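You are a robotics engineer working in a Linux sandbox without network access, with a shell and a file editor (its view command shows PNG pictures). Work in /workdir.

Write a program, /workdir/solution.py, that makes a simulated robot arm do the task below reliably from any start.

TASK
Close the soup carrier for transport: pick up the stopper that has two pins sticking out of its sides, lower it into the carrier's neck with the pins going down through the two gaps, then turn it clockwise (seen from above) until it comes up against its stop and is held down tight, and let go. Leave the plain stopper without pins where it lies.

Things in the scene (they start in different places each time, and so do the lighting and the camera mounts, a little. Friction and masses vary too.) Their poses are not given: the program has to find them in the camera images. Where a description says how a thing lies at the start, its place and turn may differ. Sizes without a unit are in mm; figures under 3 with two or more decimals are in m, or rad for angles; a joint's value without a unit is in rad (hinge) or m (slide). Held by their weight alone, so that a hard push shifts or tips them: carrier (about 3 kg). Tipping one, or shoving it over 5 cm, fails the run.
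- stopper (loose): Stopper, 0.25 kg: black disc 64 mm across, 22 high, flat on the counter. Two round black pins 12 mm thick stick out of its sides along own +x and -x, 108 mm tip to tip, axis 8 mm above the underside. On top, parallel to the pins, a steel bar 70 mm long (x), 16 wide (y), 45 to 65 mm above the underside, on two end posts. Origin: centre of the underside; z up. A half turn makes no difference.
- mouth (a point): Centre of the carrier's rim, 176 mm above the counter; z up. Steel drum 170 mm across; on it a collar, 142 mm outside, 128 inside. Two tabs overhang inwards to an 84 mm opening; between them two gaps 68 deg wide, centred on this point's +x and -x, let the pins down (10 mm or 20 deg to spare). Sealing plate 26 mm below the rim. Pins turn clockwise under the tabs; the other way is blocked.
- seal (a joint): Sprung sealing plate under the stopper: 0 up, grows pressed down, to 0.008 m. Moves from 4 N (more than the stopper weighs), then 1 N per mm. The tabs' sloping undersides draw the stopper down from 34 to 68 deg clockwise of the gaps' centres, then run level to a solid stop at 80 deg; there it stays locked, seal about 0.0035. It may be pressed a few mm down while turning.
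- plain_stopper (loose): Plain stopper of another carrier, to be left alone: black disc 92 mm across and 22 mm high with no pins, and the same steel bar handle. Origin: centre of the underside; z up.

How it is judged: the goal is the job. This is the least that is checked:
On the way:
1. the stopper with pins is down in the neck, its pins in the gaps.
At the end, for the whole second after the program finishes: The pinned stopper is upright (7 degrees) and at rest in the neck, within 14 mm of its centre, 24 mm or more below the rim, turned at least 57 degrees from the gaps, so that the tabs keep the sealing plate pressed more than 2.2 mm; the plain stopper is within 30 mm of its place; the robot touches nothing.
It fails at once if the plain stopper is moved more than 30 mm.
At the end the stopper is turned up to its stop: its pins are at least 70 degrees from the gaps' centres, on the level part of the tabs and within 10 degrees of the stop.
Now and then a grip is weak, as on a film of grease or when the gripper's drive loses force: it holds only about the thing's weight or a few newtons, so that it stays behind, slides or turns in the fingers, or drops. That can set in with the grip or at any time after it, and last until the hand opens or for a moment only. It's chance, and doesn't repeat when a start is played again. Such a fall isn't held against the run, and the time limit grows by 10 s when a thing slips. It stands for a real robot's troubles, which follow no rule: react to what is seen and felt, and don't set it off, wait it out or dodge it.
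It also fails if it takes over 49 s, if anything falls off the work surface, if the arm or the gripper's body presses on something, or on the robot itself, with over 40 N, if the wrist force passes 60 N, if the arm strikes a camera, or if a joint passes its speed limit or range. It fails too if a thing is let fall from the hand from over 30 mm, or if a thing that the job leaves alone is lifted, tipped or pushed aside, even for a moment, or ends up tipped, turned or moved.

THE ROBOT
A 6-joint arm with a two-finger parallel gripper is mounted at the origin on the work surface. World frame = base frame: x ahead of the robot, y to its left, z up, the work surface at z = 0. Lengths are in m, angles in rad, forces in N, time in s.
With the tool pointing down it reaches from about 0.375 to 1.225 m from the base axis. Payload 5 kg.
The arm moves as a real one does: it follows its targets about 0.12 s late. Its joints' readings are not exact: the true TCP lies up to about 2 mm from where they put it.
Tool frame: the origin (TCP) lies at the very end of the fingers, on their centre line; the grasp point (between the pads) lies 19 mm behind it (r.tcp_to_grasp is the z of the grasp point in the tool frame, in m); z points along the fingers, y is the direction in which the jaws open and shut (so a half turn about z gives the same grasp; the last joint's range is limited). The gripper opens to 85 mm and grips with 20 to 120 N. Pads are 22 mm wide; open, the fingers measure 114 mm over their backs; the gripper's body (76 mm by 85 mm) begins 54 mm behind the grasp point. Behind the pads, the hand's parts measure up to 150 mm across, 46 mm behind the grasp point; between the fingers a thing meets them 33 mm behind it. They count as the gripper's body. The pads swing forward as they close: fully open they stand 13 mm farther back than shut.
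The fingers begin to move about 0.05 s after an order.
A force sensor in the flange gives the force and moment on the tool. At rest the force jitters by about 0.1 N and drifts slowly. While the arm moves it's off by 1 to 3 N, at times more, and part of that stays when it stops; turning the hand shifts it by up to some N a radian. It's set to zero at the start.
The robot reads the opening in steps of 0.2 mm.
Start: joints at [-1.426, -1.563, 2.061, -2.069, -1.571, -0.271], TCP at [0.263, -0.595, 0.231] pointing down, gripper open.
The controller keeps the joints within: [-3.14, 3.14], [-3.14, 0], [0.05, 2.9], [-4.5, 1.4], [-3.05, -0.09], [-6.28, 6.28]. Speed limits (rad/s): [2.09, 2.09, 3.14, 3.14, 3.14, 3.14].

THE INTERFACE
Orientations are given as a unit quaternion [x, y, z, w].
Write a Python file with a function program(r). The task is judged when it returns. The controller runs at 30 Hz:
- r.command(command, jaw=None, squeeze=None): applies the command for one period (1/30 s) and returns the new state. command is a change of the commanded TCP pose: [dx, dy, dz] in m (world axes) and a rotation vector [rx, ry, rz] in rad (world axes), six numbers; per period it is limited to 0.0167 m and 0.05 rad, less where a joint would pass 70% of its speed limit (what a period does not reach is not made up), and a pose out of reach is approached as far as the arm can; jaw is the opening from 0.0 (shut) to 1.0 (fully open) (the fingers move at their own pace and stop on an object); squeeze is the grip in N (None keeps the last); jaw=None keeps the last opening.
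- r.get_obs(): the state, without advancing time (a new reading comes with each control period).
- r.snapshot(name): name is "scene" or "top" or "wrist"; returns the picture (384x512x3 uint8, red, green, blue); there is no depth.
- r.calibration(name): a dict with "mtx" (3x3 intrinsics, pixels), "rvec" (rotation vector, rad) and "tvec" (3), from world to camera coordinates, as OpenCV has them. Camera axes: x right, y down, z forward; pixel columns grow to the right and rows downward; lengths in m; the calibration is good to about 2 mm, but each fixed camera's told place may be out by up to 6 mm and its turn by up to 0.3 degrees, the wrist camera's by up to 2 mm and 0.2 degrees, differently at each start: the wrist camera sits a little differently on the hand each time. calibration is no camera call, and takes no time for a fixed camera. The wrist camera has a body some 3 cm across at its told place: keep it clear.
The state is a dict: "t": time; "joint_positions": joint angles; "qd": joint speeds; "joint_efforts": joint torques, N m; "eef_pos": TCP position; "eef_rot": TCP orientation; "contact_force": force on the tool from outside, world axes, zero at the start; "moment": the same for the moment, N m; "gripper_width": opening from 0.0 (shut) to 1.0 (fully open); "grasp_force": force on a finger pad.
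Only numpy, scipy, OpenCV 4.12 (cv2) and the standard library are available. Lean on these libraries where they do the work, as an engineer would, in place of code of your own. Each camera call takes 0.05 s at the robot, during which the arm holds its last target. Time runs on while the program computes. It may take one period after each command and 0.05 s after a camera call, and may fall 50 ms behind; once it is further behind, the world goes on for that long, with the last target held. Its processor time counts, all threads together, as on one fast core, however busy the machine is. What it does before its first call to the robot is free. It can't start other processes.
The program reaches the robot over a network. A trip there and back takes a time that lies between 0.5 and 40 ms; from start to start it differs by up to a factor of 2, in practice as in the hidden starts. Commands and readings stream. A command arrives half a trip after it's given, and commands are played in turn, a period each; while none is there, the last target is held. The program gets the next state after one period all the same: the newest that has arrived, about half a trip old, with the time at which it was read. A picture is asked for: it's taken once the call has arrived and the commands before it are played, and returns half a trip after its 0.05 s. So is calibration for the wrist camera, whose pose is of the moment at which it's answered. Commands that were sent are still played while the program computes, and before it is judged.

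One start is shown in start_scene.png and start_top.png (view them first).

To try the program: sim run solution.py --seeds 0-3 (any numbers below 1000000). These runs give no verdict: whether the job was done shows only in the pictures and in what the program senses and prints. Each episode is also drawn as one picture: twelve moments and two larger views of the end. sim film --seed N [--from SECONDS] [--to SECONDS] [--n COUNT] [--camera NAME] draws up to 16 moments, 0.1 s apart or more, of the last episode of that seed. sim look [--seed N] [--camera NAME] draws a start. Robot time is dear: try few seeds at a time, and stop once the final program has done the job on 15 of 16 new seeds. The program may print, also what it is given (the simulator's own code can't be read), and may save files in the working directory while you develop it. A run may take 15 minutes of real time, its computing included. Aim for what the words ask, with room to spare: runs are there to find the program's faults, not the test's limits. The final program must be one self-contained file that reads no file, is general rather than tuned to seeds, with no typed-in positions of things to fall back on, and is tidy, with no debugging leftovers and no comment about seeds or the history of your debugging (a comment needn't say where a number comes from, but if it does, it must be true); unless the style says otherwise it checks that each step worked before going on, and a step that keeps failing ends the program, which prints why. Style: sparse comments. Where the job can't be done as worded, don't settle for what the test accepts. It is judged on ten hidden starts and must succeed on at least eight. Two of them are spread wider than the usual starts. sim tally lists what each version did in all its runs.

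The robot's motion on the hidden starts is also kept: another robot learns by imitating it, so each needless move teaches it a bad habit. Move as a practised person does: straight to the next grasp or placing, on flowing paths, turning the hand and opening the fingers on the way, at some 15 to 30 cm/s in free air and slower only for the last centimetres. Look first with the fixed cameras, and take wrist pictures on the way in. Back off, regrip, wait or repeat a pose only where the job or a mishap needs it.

View /workdir/start_scene.png

View /workdir/start_top.png

```bash
cd /workdir; ls -la; sim --help; sim run --help; sim look --help; sim film --help; nproc
```

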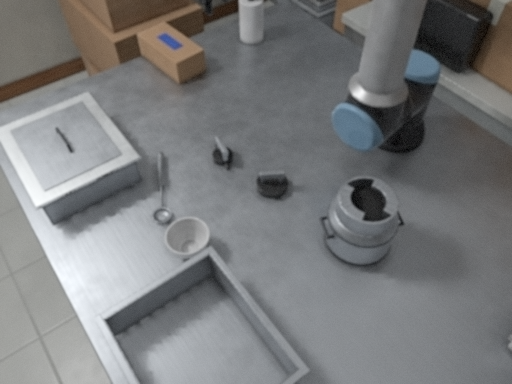

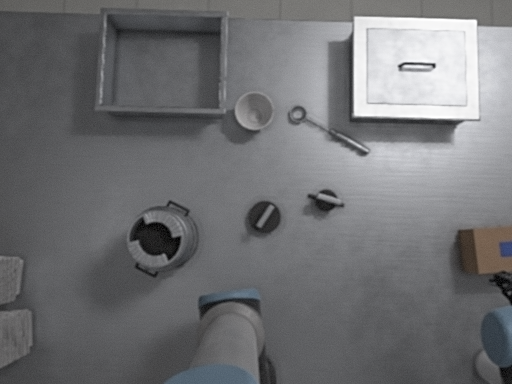

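```text
total 504
drwxr-xr-x  3 agent agent   4096 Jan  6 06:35 .
drwxr-xr-x 23 root  root    4096 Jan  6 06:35 ..
drwxr-xr-x  2 agent agent   4096 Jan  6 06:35 pics
-rw-r--r--  1 agent agent 250390 Jan  1  1970 start_scene.png
-rw-r--r--  1 agent agent 246576 Jan  1  1970 start_top.png
usage: sim [-h] {run,look,film,tally} ...

positional arguments:
  {run,look,film,tally}

options:
  -h, --help            show this help message and exit
usage: sim run [-h] [--seeds SEEDS] [--film] program

positional arguments:
  program

options:
  -h, --help     show this help message and exit
  --seeds SEEDS
  --film
usage: sim look [-h] [--seed SEED] [--camera CAMERA]

options:
  -h, --help       show this help message and exit
  --seed SEED
  --camera CAMERA
usage: sim film [-h] [--seed SEED] [--from START] [--to STOP] [--n N]
                [--camera CAMERA]

options:
  -h, --help       show this help message and exit
  --seed SEED
  --from START
  --to STOP
  --n N
  --camera CAMERA
4
```

```bash
cd /workdir; for s in 0 1 2; do sim look --seed $s; done; sim look --seed 0 --camera wrist; sim look --seed 0 --camera top; ls -la pics; python3 -c "import cv2,scipy,numpy;print(cv2.__version__,scipy.__version__,numpy.__version__)"; python3 -c "import matplotlib"
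```

```text
picture: /workdir/pics/look_1.png
picture: /workdir/pics/look_2.png
picture: /workdir/pics/look_3.png
picture: /workdir/pics/look_4.png
picture: /workdir/pics/look_5.png
total 1240
drwxr-xr-x 2 agent agent   4096 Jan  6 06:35 .
drwxr-xr-x 3 agent agent   4096 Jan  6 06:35 ..
-rw-r--r-- 1 agent agent 244640 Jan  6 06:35 look_1.png
-rw-r--r-- 1 agent agent 247596 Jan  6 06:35 look_2.png
-rw-r--r-- 1 agent agent 246386 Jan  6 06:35 look_3.png
-rw-r--r-- 1 agent agent 264636 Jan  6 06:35 look_4.png
-rw-r--r-- 1 agent agent 249672 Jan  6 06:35 look_5.png
4.12.0 1.16.1 2.3.5
Traceback (most recent call last):
  File "<string>", line 1, in <module>
    import matplotlib
ModuleNotFoundError: No module named 'matplotlib'
```

```bash
cd /workdir; cat > grab.py <<'E'
import numpy as np, pickle, os, glob
def program(r):
    d={}
    for n in ("top","scene","wrist"):
        d[n]=r.snapshot(n); d[n+"_cal"]=r.calibration(n)
    d["obs"]=r.get_obs()
    k=int(abs(d["top_cal"]["tvec"][0])*1e7)
    print(k,d["obs"],d["top_cal"],d["scene_cal"],d["wrist_cal"],r.tcp_to_grasp,[a for a in dir(r) if a[0]!='_'])
    pickle.dump(d,open(f"start_{k}.pkl","wb"))
E
time sim run grab.py --seeds 0-1; ls
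```

```bash
cd /workdir; python3 -c "
import cv2,numpy as np
I=[cv2.imread(f'pics/look_{i}.png') for i in range(1,6)]
print([i.shape for i in I])
cv2.imwrite('m.png',np.vstack([np.hstack(I[:3]),np.hstack(I[3:]+[I[0]*0])]))"
```

View /workdir/m.png

```text
seed 0: ran (1.52 s)
  peaks (forces smoothed over 0.04 s; joint_speed as a share of its limit): {'wrist_N': 0.02, 'joint_speed': 0.0}
  printed:
    246384 {'t': 0.2083, 'joint_positions': array([-1.42598449, -1.5633031 ,  2.06122653, -2.0687941 , -1.5707928 ,
           -0.27100645]), 'qd': array([ 1.95500285e-05, -3.29795173e-05,  3.95864592e-04,  4.94080879e-04,
           -2.13931416e-05,  5.99593402e-04]), 'joint_efforts': array([-5.51084281e-03, -4.21308017e+01, -4.14792474e+01, -4.10729612e+00,
           -4.07309727e-03, -1.65334178e-02]), 'eef_pos': array([ 0.26255615, -0.59461721,  0.23133089]), 'eef_rot': array([ 8.37836087e-01, -5.45921872e-01,  2.58986601e-05,  2.67281910e-05]), 'contact_force': array([-0.01179143,  0.02392951,  0.10240257]), 'moment': array([-0.01767952,  0.00390516, -0.00777473]), 'grasp_force': 0.0, 'gripper_width': 1.0} {'mtx': array([[442.22181795,   0.        , 258.87223405],
           [  0.        , 442.22181795, 190.50704937],
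           [  0.        ,   0.        ,   1.        ]]), 'rvec': array([ 2.16262382, -2.17834096,  0.11268912]), 'tvec': array([-0.0246385 ,  0.510449  ,  1.21341364])} {'mtx': array([[451.87760126,   0.        , 262.84625246],
           [  0.        , 451.87760126, 178.86297615],
           [  0.        ,   0.        ,   1.        ]]), 'rvec': array([ 0.90852386,  2.60174597, -0.93359409]), 'tvec': array([ 0.38453047, -0.15037934,  1.44021901])} {'mtx': array([[290.42284976,   0.        , 253.23733978],
           [  0.        , 290.42284976, 189.1577737 ],
           [  0.        ,   0.        ,   1.        ]]), 'rvec': array([-0.62673173,  2.97226741,  0.480247  ]), 'tvec': array([-0.00139982,  0.57555727,  0.58542471])} -0.0187 ['PlanningError', 'calibration', 'command', 'get_obs', 'snapshot', 'tcp_to_grasp']
seed 1: ran (1.54 s)
  peaks (forces smoothed over 0.04 s; joint_speed as a share of its limit): {'wrist_N': 0.02, 'joint_speed': 0.0}
  printed:
    31787 {'t': 0.2333, 'joint_positions': array([-1.42600183, -1.56330358,  2.06118541, -2.0688046 , -1.57078642,
           -0.27098359]), 'qd': array([ 0.00021092,  0.00040511,  0.00097436, -0.0004767 ,  0.0021545 ,
            0.00056357]), 'joint_efforts': array([-9.47644983e-03, -4.21301951e+01, -4.14735460e+01, -4.10765638e+00,
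            8.11238633e-03, -5.39765923e-03]), 'eef_pos': array([ 0.26255145, -0.59464738,  0.23135802]), 'eef_rot': array([ 8.37825114e-01, -5.45938710e-01,  4.55172429e-05,  4.41622725e-05]), 'contact_force': array([ 0.07192456, -0.24301925,  0.05297959]), 'moment': array([ 0.00950204,  0.01261117, -0.00402969]), 'grasp_force': 0.0, 'gripper_width': 1.0} {'mtx': array([[442.22181795,   0.        , 258.87223405],
           [  0.        , 442.22181795, 190.50704937],
           [  0.        ,   0.        ,   1.        ]]), 'rvec': array([ 2.14149156, -2.1852919 ,  0.11800459]), 'tvec': array([-0.00317875,  0.50684898,  1.23146853])} {'mtx': array([[451.87760126,   0.        , 262.84625246],
           [  0.        , 451.87760126, 178.86297615],
           [  0.        ,   0.        ,   1.        ]]), 'rvec': array([ 0.94493816,  2.58148612, -0.93022341]), 'tvec': array([ 0.3732702 , -0.1701844 ,  1.40785373])} {'mtx': array([[290.42284976,   0.        , 253.23733978],
           [  0.        , 290.42284976, 189.1577737 ],
           [  0.        ,   0.        ,   1.        ]]), 'rvec': array([-0.62673184,  2.97226742,  0.48024708]), 'tvec': array([-0.0014005 ,  0.57555695,  0.58542562])} -0.0187 ['PlanningError', 'calibration', 'command', 'get_obs', 'snapshot', 'tcp_to_grasp']
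2 run
grab.py
pics
start_246384.pkl
start_31787.pkl
start_scene.png
start_top.png

real	0m2.749s
user	0m0.036s
sys	0m0.000s
```

```text
[(384, 512, 3), (384, 512, 3), (384, 512, 3), (384, 512, 3), (384, 512, 3)]
```

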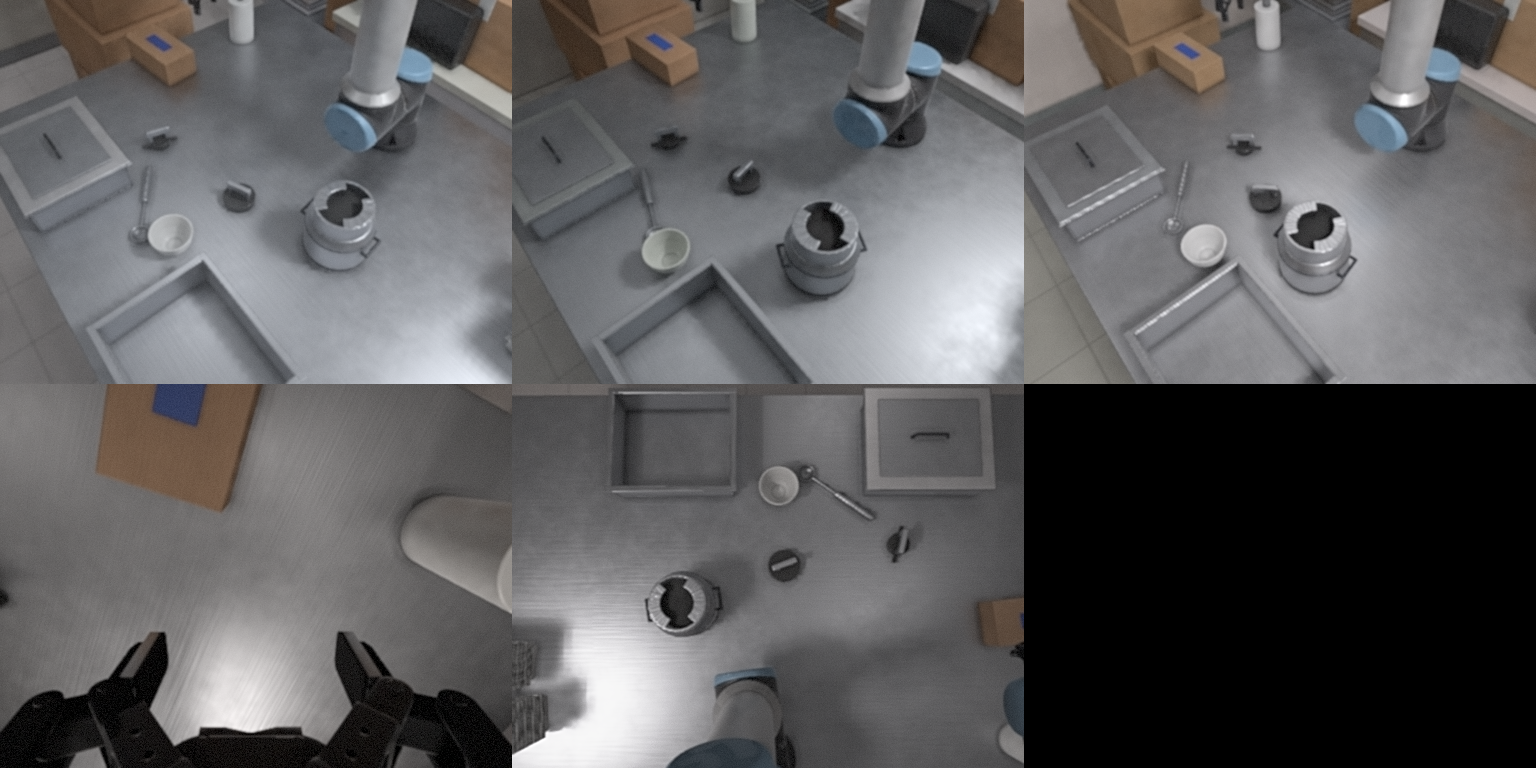

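```bash
cd /workdir; mkdir -p data; rm start_*.pkl; cat > grab.py <<'E'
import numpy as np, pickle
def program(r):
    d={}
    for n in ("top","scene","wrist"):
        d[n]=r.snapshot(n); d[n+"_cal"]=r.calibration(n)
    d["obs"]=r.get_obs()
    k=int(abs(d["top_cal"]["tvec"][0])*1e7)
    print("KEY",k)
    pickle.dump(d,open(f"data/s_{k}.pkl","wb"))
E
sim run grab.py --seeds 0-11 > log; grep KEY log | awk '{print "mv data/s_"$2".pkl data/start"NR-1".pkl"}' | sh; ls data
cat > v.py <<'E'
import pickle,cv2,numpy as np
from scipy.spatial.transform import Rotation as R
def rect(img,c,z,res=0.002):
    Rm=R.from_rotvec(c['rvec']).as_matrix()
    A=np.array([[0,-res,1.0],[-res,0,0.6],[0,0,1]])
    H=c['mtx']@np.c_[Rm[:,0],Rm[:,1],Rm[:,2]*z+c['tvec']]@A
    return cv2.warpPerspective(img,H,(600,400),flags=cv2.INTER_CUBIC|cv2.WARP_INVERSE_MAP)
T=[]
for i in range(12):
    d=pickle.load(open(f'data/start{i}.pkl','rb'))
    T.append(rect(d['top'],d['top_cal'],0.02)[...,::-1])
for n in('top','scene','wrist'):
    c=d[n+'_cal'];Rm=R.from_rotvec(c['rvec']).as_matrix();p=-Rm.T@c['tvec'];print(n,p,Rm[2])
Re=R.from_quat(d['obs']['eef_rot']).as_matrix();print(Re.T@(p-d['obs']['eef_pos']),Re.T@Rm.T)
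cv2.imwrite('m.png',np.vstack([np.hstack(T[i:i+3]) for i in range(0,12,3)]))
E
python3 v.py
```

View /workdir/m.png

```text
start0.pkl
start1.pkl
start10.pkl
start11.pkl
start2.pkl
start3.pkl
start4.pkl
start5.pkl
start6.pkl
start7.pkl
start8.pkl
start9.pkl
top [ 0.37431075 -0.02250524  1.29050341] [ 0.10300213  0.01342319 -0.99459056]
scene [0.94748925 0.57909117 0.99516769] [-0.40560301 -0.5099634  -0.75856676]
wrist [ 0.29391444 -0.6689487   0.37431789] [-0.12754986  0.28803074 -0.94908868]
[ 0.08065868  0.00130841 -0.14295152] [[-7.15188241e-05 -9.49053928e-01 -3.15113689e-01]
 [ 9.99999932e-01 -1.81750099e-04  3.20429830e-04]
 [-3.61377133e-04 -3.15113644e-01  9.49053876e-01]]
```

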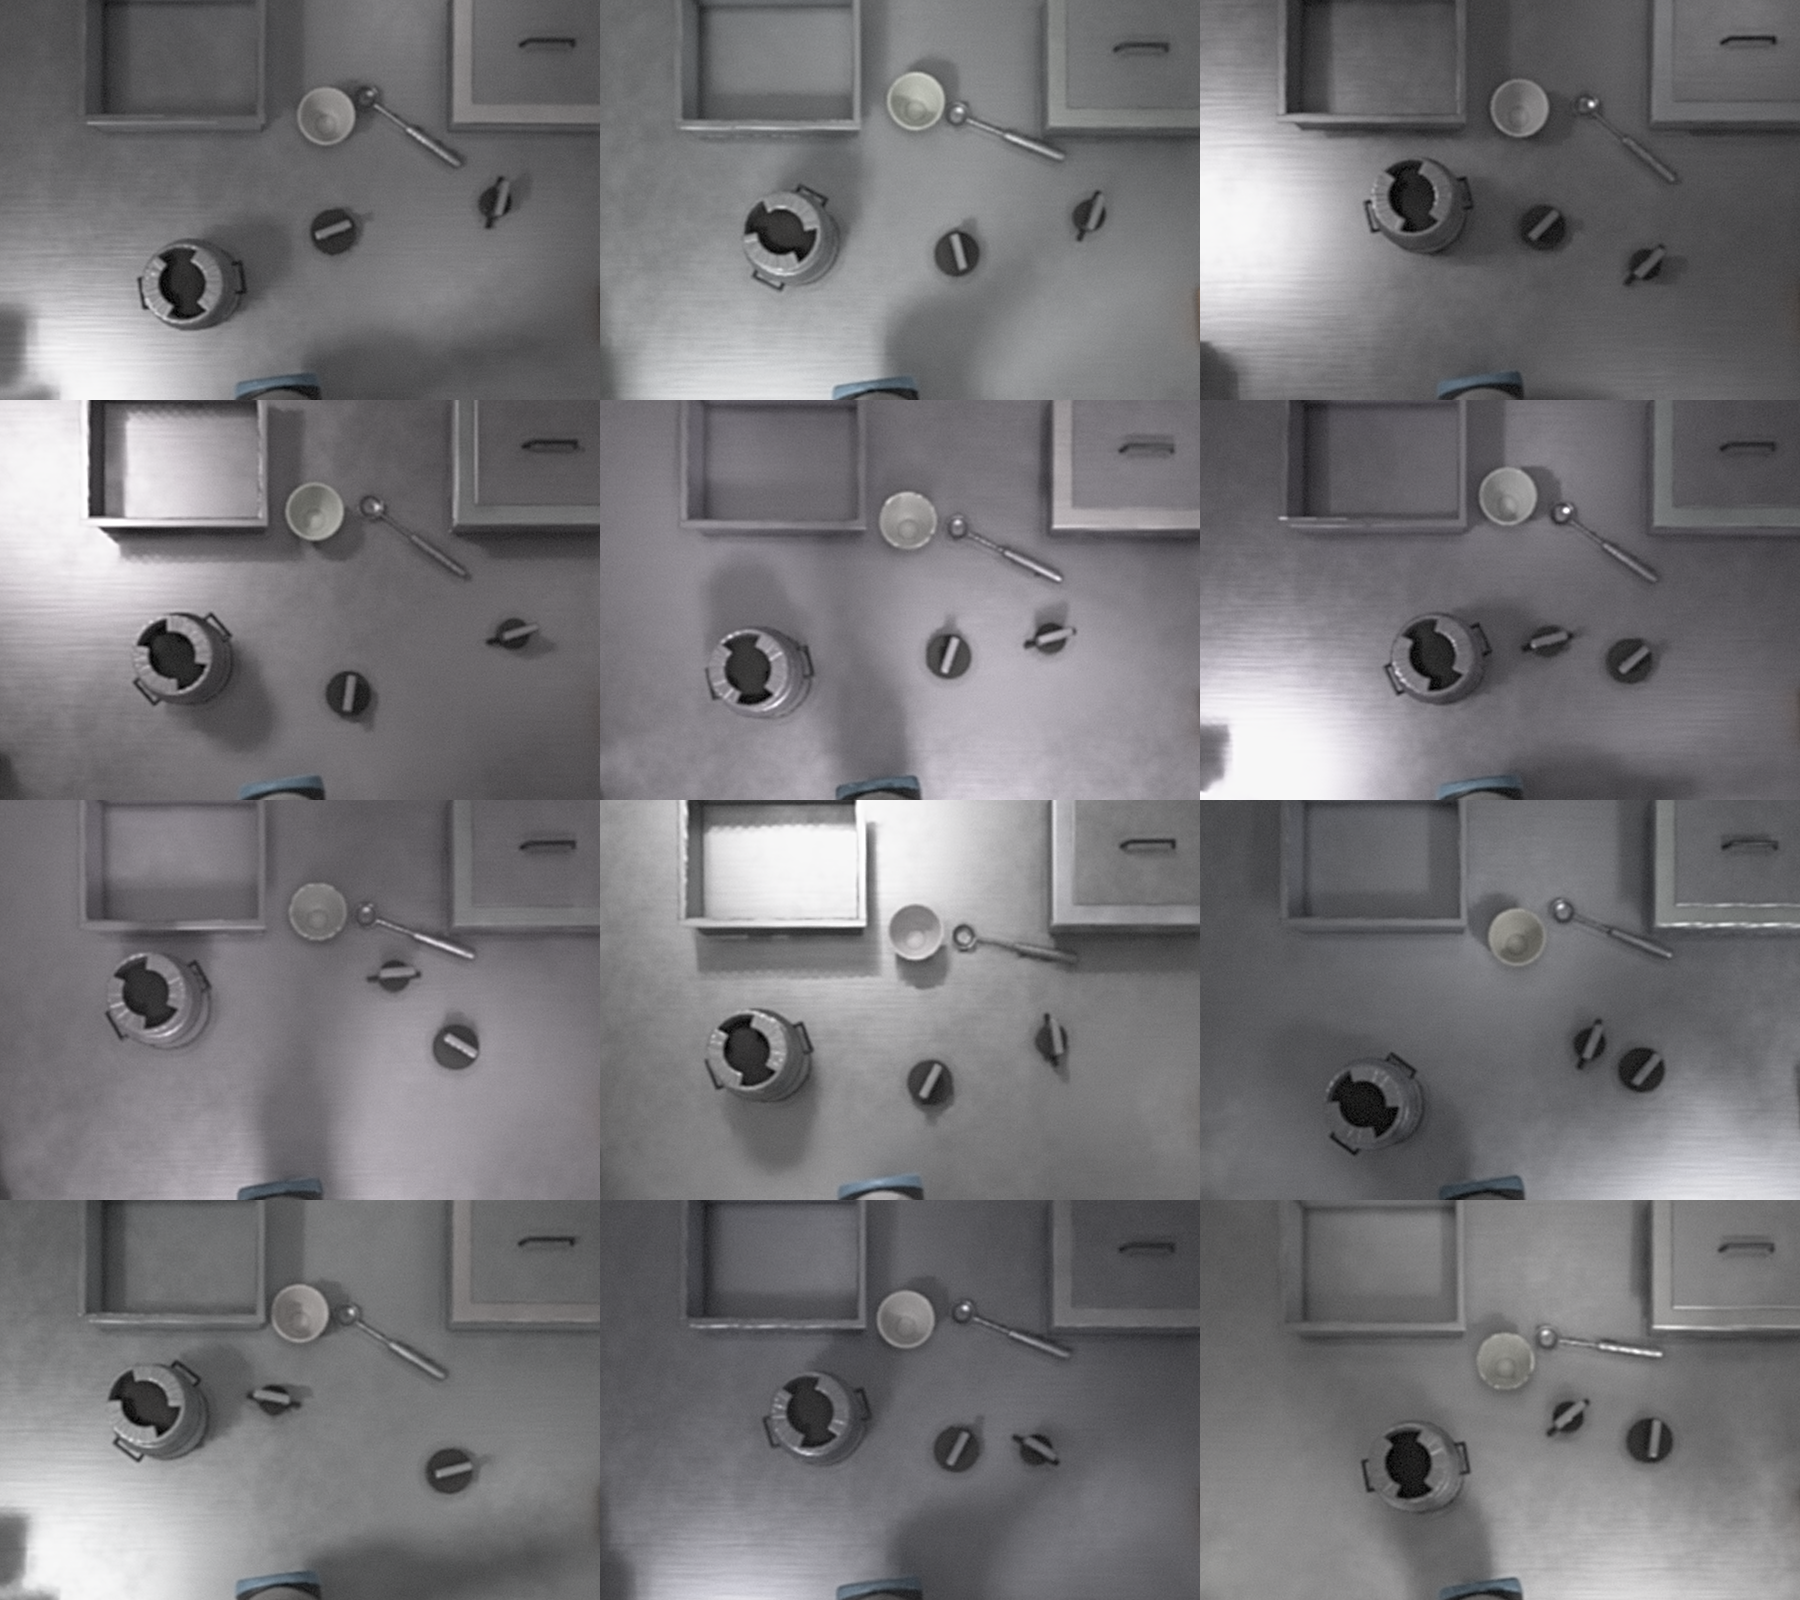

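```bash
cd /workdir; python3 -c "
import cv2,numpy as np,pickle
from scipy.spatial.transform import Rotation as R
T=[]
for i,(u,v),(a,b) in [(0,(497,202),(182,285)),(3,(513,234),(170,255)),(8,(390,243),(162,305)),(6,(394,175),(146,192))]:
  d=pickle.load(open(f'data/start{i}.pkl','rb'))
  for (uu,vv,z) in((u,v,.02),(a,b,.02)):
    c=d['top_cal'];p=cv2.projectPoints(np.array([[1-vv*.002,.6-uu*.002,z]]),c['rvec'],c['tvec'],c['mtx'],None)[0].ravel()
    T.append(cv2.resize(cv2.getRectSubPix(d['top'],(80,80),tuple(np.round(p))),None,fx=5,fy=5,interpolation=cv2.INTER_CUBIC)[...,::-1])
cv2.imwrite('m.png',np.vstack([np.hstack(T[0::2]),np.hstack(T[1::2])]))"
```

View /workdir/m.png

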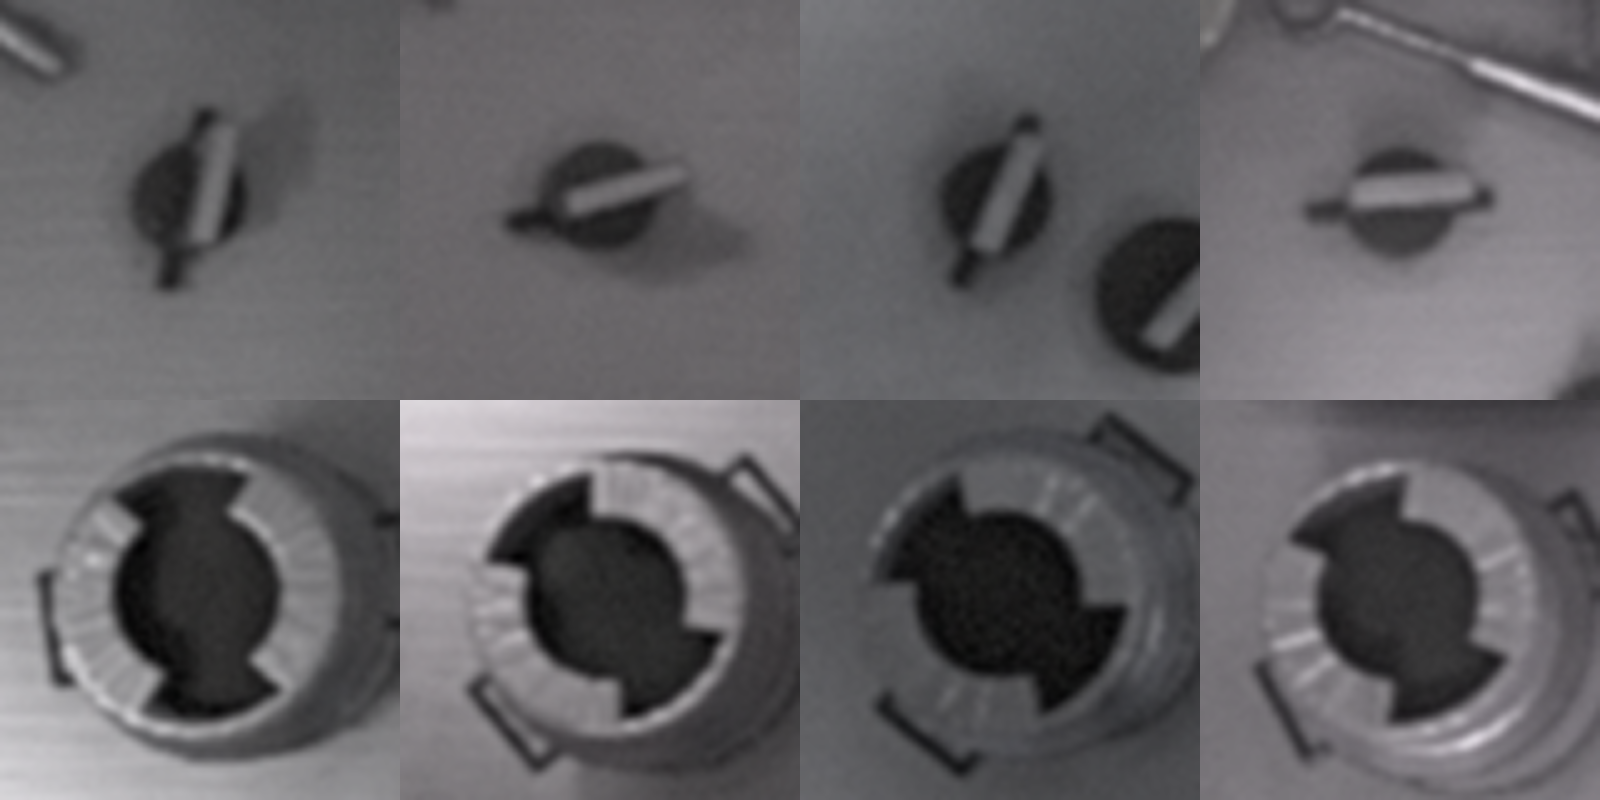

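```bash
cd /workdir; cat > vis.py <<'E'
import numpy as np, cv2
from scipy.ndimage import map_coordinates
from scipy.optimize import least_squares
from scipy.spatial.transform import Rotation as Rot
cv2.setNumThreads(1)
RIM_Z=0.176
DARK, LIGHT, HIDDEN = 1, 2, 3

def pose(xyz=(0, 0, 0), rotvec=(0, 0, 0)):
    T = np.eye(4)
    T[:3, :3] = cv2.Rodrigues(np.array(rotvec, float))[0]
    T[:3, 3] = np.ravel(xyz)
    return T

def apply(T, pts):
    return pts @ T[:3, :3].T + T[:3, 3]

def heading(T):
    return np.arctan2(T[1, 0], T[0, 0])

def arc(radius, z, start=0, end=360):
    a = np.radians(np.linspace(start, end, 37))
    return np.c_[radius * np.cos(a), radius * np.sin(a), np.full(len(a), z)]

def box(xs, ys, zs):
    return np.array([(x, y, z) for x in xs for y in ys for z in zs], float)

def disc(radius):
    return np.vstack([arc(radius, 0), arc(radius, 0.022)])

BAR = box((-0.035, 0.035), (-0.008, 0.008), (0.045, 0.065))
PINS = np.vstack([arc(0.006, x)[::3, ::-1] + (0, 0, 0.008) for x in (-0.054, 0.054)])
STOPPER = [(PINS, DARK), (disc(0.032), DARK), (BAR, LIGHT)]
PLAIN = [(disc(0.046), DARK), (BAR, LIGHT)]
MOUTH = [(arc(0.071, 0), LIGHT), (arc(0.042, 0), DARK)] + [
    (np.vstack([arc(0.064, 0, a - 34, a + 34), [(0, 0, 0)]]), DARK) for a in (0, 180)]

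class View:
    def __init__(self, rgb, K, world_to_cam):
        self.rgb=rgb
        self.gray = np.log(cv2.GaussianBlur(rgb.astype(np.float32).mean(2), (0, 0), 0.7) + 15)
        self.K, self.T = K, world_to_cam
        self.centre = np.linalg.inv(world_to_cam)[:3, 3]

    def project(self, pts):
        q = apply(self.T, pts) @ self.K.T
        return q[:, :2] / np.maximum(q[:, 2:], 0.01)

    def on_plane(self, uv, z):
        ray = self.T[:3, :3].T @ np.linalg.solve(self.K, [uv[0], uv[1], 1])
        return self.centre + ray * (z - self.centre[2]) / ray[2]

def paint(canvas, uv, value):
    hull = cv2.convexHull(np.round(uv * 16).astype(np.int32))
    cv2.fillConvexPoly(canvas, hull, value, shift=4)

def dark_spots(view):
    closed = cv2.morphologyEx(view.gray, cv2.MORPH_CLOSE, np.ones((45, 45), np.uint8))
    depth = cv2.GaussianBlur(closed - view.gray, (0, 0), 7)
    v, u = np.nonzero((depth == cv2.dilate(depth, np.ones((15, 15), np.uint8))) & (depth > 0.1))
    return np.c_[u, v][np.argsort(-depth[v, u])]

def match(view, model, T, slack):
    """Best correlation of the drawn model within `slack` pixels of pose T, and the pose shifted to there."""
    parts = [view.project(apply(T, pts)) for pts, _ in model]
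    every = np.vstack(parts)
    lo = np.floor(every.min(0)).astype(int) - 4
    size = np.ceil(every.max(0)).astype(int) + 5 - lo
    drawn = np.zeros(size[::-1], np.uint8)
    for uv, (_, shade) in zip(parts, model):
        paint(drawn, uv - lo, int(shade == DARK))
    patch = cv2.getRectSubPix(view.gray, tuple(size + 2 * slack), tuple(lo + (size - 1) / 2))
    _, score, _, at = cv2.minMaxLoc(cv2.matchTemplate(patch, -cv2.GaussianBlur(drawn.astype(np.float32),(0,0),0.8), cv2.TM_CCOEFF_NORMED))
    T = T.copy()
    T[:3, 3] = view.on_plane(view.project(T[None, :3, 3])[0] + at - slack, T[2, 3])
    return score, T

def search(view, model, z, spots):
    out=[]
    for uv in spots:
        p = view.on_plane(uv, z)
        out.append(max((match(view, model, pose(p, (0, 0, a)), 9) for a in np.radians(np.arange(0, 180, 15))), key=lambda m: m[0]))
    return sorted(out,key=lambda m:-m[0])

def outline(view, model, T, cover):
    """Visible light-dark borders of the model: model points, image normals pointing to the light side."""
    labels = np.zeros(view.gray.shape, np.uint8)
    parts = [view.project(apply(T, pts)) for pts, _ in model]
    for i, uv in enumerate(parts):
        paint(labels, uv, i + 1)
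    for pts in cover:
        paint(labels, view.project(pts), len(model) + 1)
    shades = np.array([LIGHT] + [s for _, s in model] + [HIDDEN])
    points, normals = [], []
    for i, (uv, (pts, shade)) in enumerate(zip(parts, model)):
        ring = cv2.convexHull(uv.astype(np.float32), returnPoints=False).ravel()
        ring = np.append(ring, ring[0])
        step = np.diff(uv[ring], axis=0)
        length = np.r_[0, np.cumsum(np.hypot(*step.T) + 1e-9)]
        s = np.linspace(0, length[-1], 90, endpoint=False)
        k = np.searchsorted(length, s, 'right') - 1
        f = ((s - length[k]) / np.diff(length)[k])[:, None]
        p = pts[ring[k]] * (1 - f) + pts[ring[k + 1]] * f
        n = step[k, ::-1] * (1, -1) / np.diff(length)[k, None]
        at = view.project(apply(T, p))
        inner, outer = (map_coordinates(labels, (at + d * n).T[::-1], order=0, cval=len(model) + 1) for d in (-1.5, 2.5))
        keep = (inner == i + 1) & (shades[outer] == DARK + LIGHT - shade)
        points.append(p[keep])
        normals.append(n[keep] * (1 if shade == DARK else -1))
    return np.vstack(points), np.vstack(normals)

def fit(view, model, T, sigma, reaches, cover=(), dbg=None):
    """Pull the model's outline onto the picture's edges; sigma is the doubt about T along its six own axes."""
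    start, x = T, np.zeros(6)
    place = lambda x: start @ pose(x[:3] * sigma[:3], x[3:] * sigma[3:])
    sigma=np.array(sigma)
    for reach in reaches:
        T = place(x)
        pts, n = outline(view, model, T, cover)
        if len(pts) < 20:
            return 0.0, T
        at = view.project(apply(T, pts))
        d = np.arange(-reach - 1, reach + 1.1, 0.5)
        line = map_coordinates(view.gray, (at[:, None] + d[:, None] * n[:, None]).T[::-1], order=1, mode='nearest').T
        line = np.exp(line)
        rise = (line[:, 4:] - line[:, :-4]) / (line[:, 4:] + line[:, :-4]).mean(1,keepdims=True)
        d = d[2:-2]
        best = (rise * np.exp(-0.5 * (d / reach) ** 2)).argmax(1)
        w = np.maximum(rise - 0.6 * rise[np.arange(len(pts)), best][:, None], 0) * (abs(d - d[best][:, None]) <= 1.5)
        found = rise[np.arange(len(pts)), best] > 0.05
        goal = (at * n).sum(1) + (w @ d) / (w.sum(1) + 1e-9)
        miss = lambda x: (view.project(apply(place(x), pts)) * n).sum(1) - goal
        for _ in range(4):
            e = miss(x)
            if _==0: J = np.array([miss(x + 0.01 * u) - e for u in np.eye(6)]).T / 0.01
            w = found / (1 + (e / (0.25 * reach)) ** 2) * 0.3
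            x = x - np.linalg.solve(J.T @ (J * w[:, None]) + np.eye(6), J.T @ (w * e) + x)
    good=found & (abs(miss(x)) < 1.2)
    if dbg is not None: dbg.append((view.project(apply(place(x), pts)),good))
    return np.mean(good), place(x)
E
cat > t1.py <<'E'
import pickle,time
from vis import *
for i in range(12):
    d=pickle.load(open(f'data/start{i}.pkl','rb'))
    t=time.process_time()
    c=d['top_cal'];v=View(d['top'],c['mtx'],pose(c['tvec'],c['rvec']))
    s=dark_spots(v); s=[u for u in s if 0.3<np.hypot(*v.on_plane(u,0)[:2])<1.0]
    o=f'{i} {len(s)} '
    for m,z in((STOPPER,0),(PLAIN,0),(MOUTH,RIM_Z)):
        r=search(v,m,z,s[:12])
        q,T=fit(v,m,r[0][1],[.005,.005,1e-5,1e-5,1e-5,.2],(3,2,2))
        sc=[round(a[0],2) for a in r if np.linalg.norm(a[1][:2,3]-T[:2,3])>.04][0]
        rank=np.argmin(np.linalg.norm(np.array(s)-v.project(T[None,:3,3]),axis=1))
        o+=f'| {r[0][0]:.2f}/{sc:.2f} r{rank} q{q:.2f} {T[:2,3].round(3)} {np.degrees(heading(T)):.0f} '
    print(o,round(time.process_time()-t,2))
E
python3 t1.py
```

```text
0 26 | 0.88/0.62 r5 q0.97 [ 0.597 -0.392] 165 | 0.91/0.59 r2 q0.99 [ 0.537 -0.066] 109 | 0.77/0.73 r0 q0.95 [0.428 0.204] 9  0.27
1 26 | 0.86/0.61 r6 q0.90 [ 0.57  -0.381] 156 | 0.91/0.60 r4 q0.99 [ 0.494 -0.113] 14 | 0.82/0.68 r0 q0.94 [0.516 0.209] 62  0.26
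2 25 | 0.88/0.64 r5 q1.00 [ 0.472 -0.291] 135 | 0.91/0.66 r3 q1.00 [ 0.546 -0.085] 135 | 0.80/0.75 r0 q1.00 [0.58  0.156] 15  0.25
3 19 | 0.87/0.59 r8 q0.97 [ 0.534 -0.428] 109 | 0.88/0.63 r3 q0.99 [ 0.413 -0.096] 172 | 0.74/0.74 r0 q1.00 [0.479 0.224] 42  0.25
4 25 | 0.88/0.68 r5 q0.98 [ 0.525 -0.302] 106 | 0.90/0.62 r4 q0.98 [ 0.489 -0.097] 161 | 0.82/0.71 r0 q0.94 [0.451 0.264] 14  0.25
5 28 | 0.84/0.68 r9 q0.93 [ 0.518 -0.095] 105 | 0.92/0.63 r5 q0.99 [ 0.479 -0.26 ] 131 | 0.79/0.76 r0 q0.92 [0.477 0.119] 26  0.27
6 25 | 0.84/0.70 r8 q0.99 [ 0.65  -0.188] 95 | 0.89/0.66 r4 q0.97 [ 0.507 -0.313] 61 | 0.85/0.72 r0 q1.00 [0.589 0.267] 30  0.26
7 24 | 0.84/0.59 r10 q0.88 [ 0.521 -0.304] 10 | 0.86/0.63 r1 q0.98 [ 0.436 -0.059] 153 | 0.78/0.73 r0 q0.94 [0.483 0.266] 20  0.29
8 26 | 0.88/0.66 r6 q0.99 [ 0.513 -0.18 ] 157 | 0.88/0.65 r3 q1.00 [ 0.461 -0.285] 139 | 0.86/0.68 r1 q0.93 [0.393 0.241] 54  0.27
9 24 | 0.83/0.66 r5 q0.99 [0.602 0.054] 79 | 0.94/0.62 r4 q1.00 [ 0.459 -0.3  ] 105 | 0.76/0.76 r7 q0.31 [0.787 0.342] -1  0.26
10 23 | 0.89/0.62 r3 q1.00 [ 0.502 -0.273] 59 | 0.93/0.64 r5 q0.99 [ 0.502 -0.113] 151 | 0.81/0.74 r1 q0.96 [0.555 0.156] 16  0.26
11 23 | 0.92/0.67 r5 q1.00 [ 0.567 -0.136] 130 | 0.91/0.66 r1 q0.94 [ 0.52 -0.3 ] 169 | 0.89/0.71 r0 q0.82 [0.463 0.158] 12  0.27
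```

```bash
cd /workdir; python3 - <<'E'
s=open('vis.py').read()
s=s.replace("""    _, score, _, at = cv2.minMaxLoc(cv2.matchTemplate(patch, -cv2.GaussianBlur(drawn.astype(np.float32),(0,0),0.8), cv2.TM_CCOEFF_NORMED))
""","""    near = cv2.dilate(drawn, cv2.getStructuringElement(cv2.MORPH_ELLIPSE, (9, 9))).astype(np.float32)
    shape = cv2.GaussianBlur(drawn.astype(np.float32), (0, 0), 0.8)
    _, score, _, at = cv2.minMaxLoc(cv2.matchTemplate(patch-patch.mean(), -shape, cv2.TM_CCOEFF_NORMED, mask=near))
""")
open('vis.py','w').write(s)
E
python3 t1.py
```

```text
0 26 | 0.87/0.59 r5 q0.97 [ 0.597 -0.392] 165 | 0.89/0.52 r2 q0.99 [ 0.537 -0.066] 109 | 0.81/0.62 r0 q0.96 [0.428 0.204] 9  0.91
1 26 | 0.82/0.59 r6 q0.90 [ 0.57  -0.381] 156 | 0.89/0.59 r4 q0.99 [ 0.494 -0.113] 14 | 0.85/0.57 r0 q0.94 [0.516 0.209] 62  0.93
2 25 | 0.88/0.58 r5 q1.00 [ 0.472 -0.291] 135 | 0.88/0.59 r3 q1.00 [ 0.546 -0.085] 135 | 0.85/0.66 r0 q1.00 [0.58  0.156] 15  0.76
3 19 | 0.85/0.66 r8 q0.97 [ 0.534 -0.428] 109 | 0.85/0.56 r3 q0.99 [ 0.413 -0.096] 172 | 0.87/0.68 r0 q1.00 [0.479 0.224] 42  0.77
4 25 | 0.86/0.66 r5 q0.98 [ 0.525 -0.302] 106 | 0.87/0.58 r4 q0.98 [ 0.489 -0.097] 161 | 0.85/0.58 r0 q0.94 [0.451 0.264] 14  0.76
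5 28 | 0.84/0.61 r9 q0.93 [ 0.518 -0.095] 105 | 0.90/0.57 r5 q0.99 [ 0.479 -0.26 ] 131 | 0.82/0.67 r0 q0.92 [0.477 0.119] 26  0.79
6 25 | 0.83/0.64 r8 q0.99 [ 0.65  -0.188] 95 | 0.86/0.60 r4 q0.97 [ 0.507 -0.313] 61 | 0.90/0.58 r0 q1.00 [0.589 0.267] 30  0.78
7 24 | 0.80/0.57 r10 q0.88 [ 0.521 -0.304] 10 | 0.82/0.54 r1 q0.98 [ 0.436 -0.059] 153 | 0.82/0.57 r0 q0.96 [0.484 0.266] 20  0.77
8 26 | 0.86/0.65 r6 q0.99 [ 0.513 -0.18 ] 157 | 0.86/0.65 r3 q1.00 [ 0.461 -0.285] 139 | 0.85/0.65 r1 q0.93 [0.393 0.241] 54  0.78
9 24 | 0.81/0.64 r5 q0.99 [0.602 0.054] 79 | 0.93/0.60 r4 q1.00 [ 0.459 -0.3  ] 105 | 0.80/0.67 r0 q0.98 [0.567 0.271] 54  0.79
10 23 | 0.88/0.61 r3 q1.00 [ 0.502 -0.273] 59 | 0.91/0.57 r5 q0.99 [ 0.502 -0.113] 151 | 0.89/0.61 r1 q0.96 [0.555 0.156] 16  0.77
11 23 | 0.90/0.67 r5 q1.00 [ 0.567 -0.136] 130 | 0.89/0.59 r1 q0.94 [ 0.52 -0.3 ] 169 | 0.86/0.62 r0 q0.82 [0.463 0.158] 12  0.92
```

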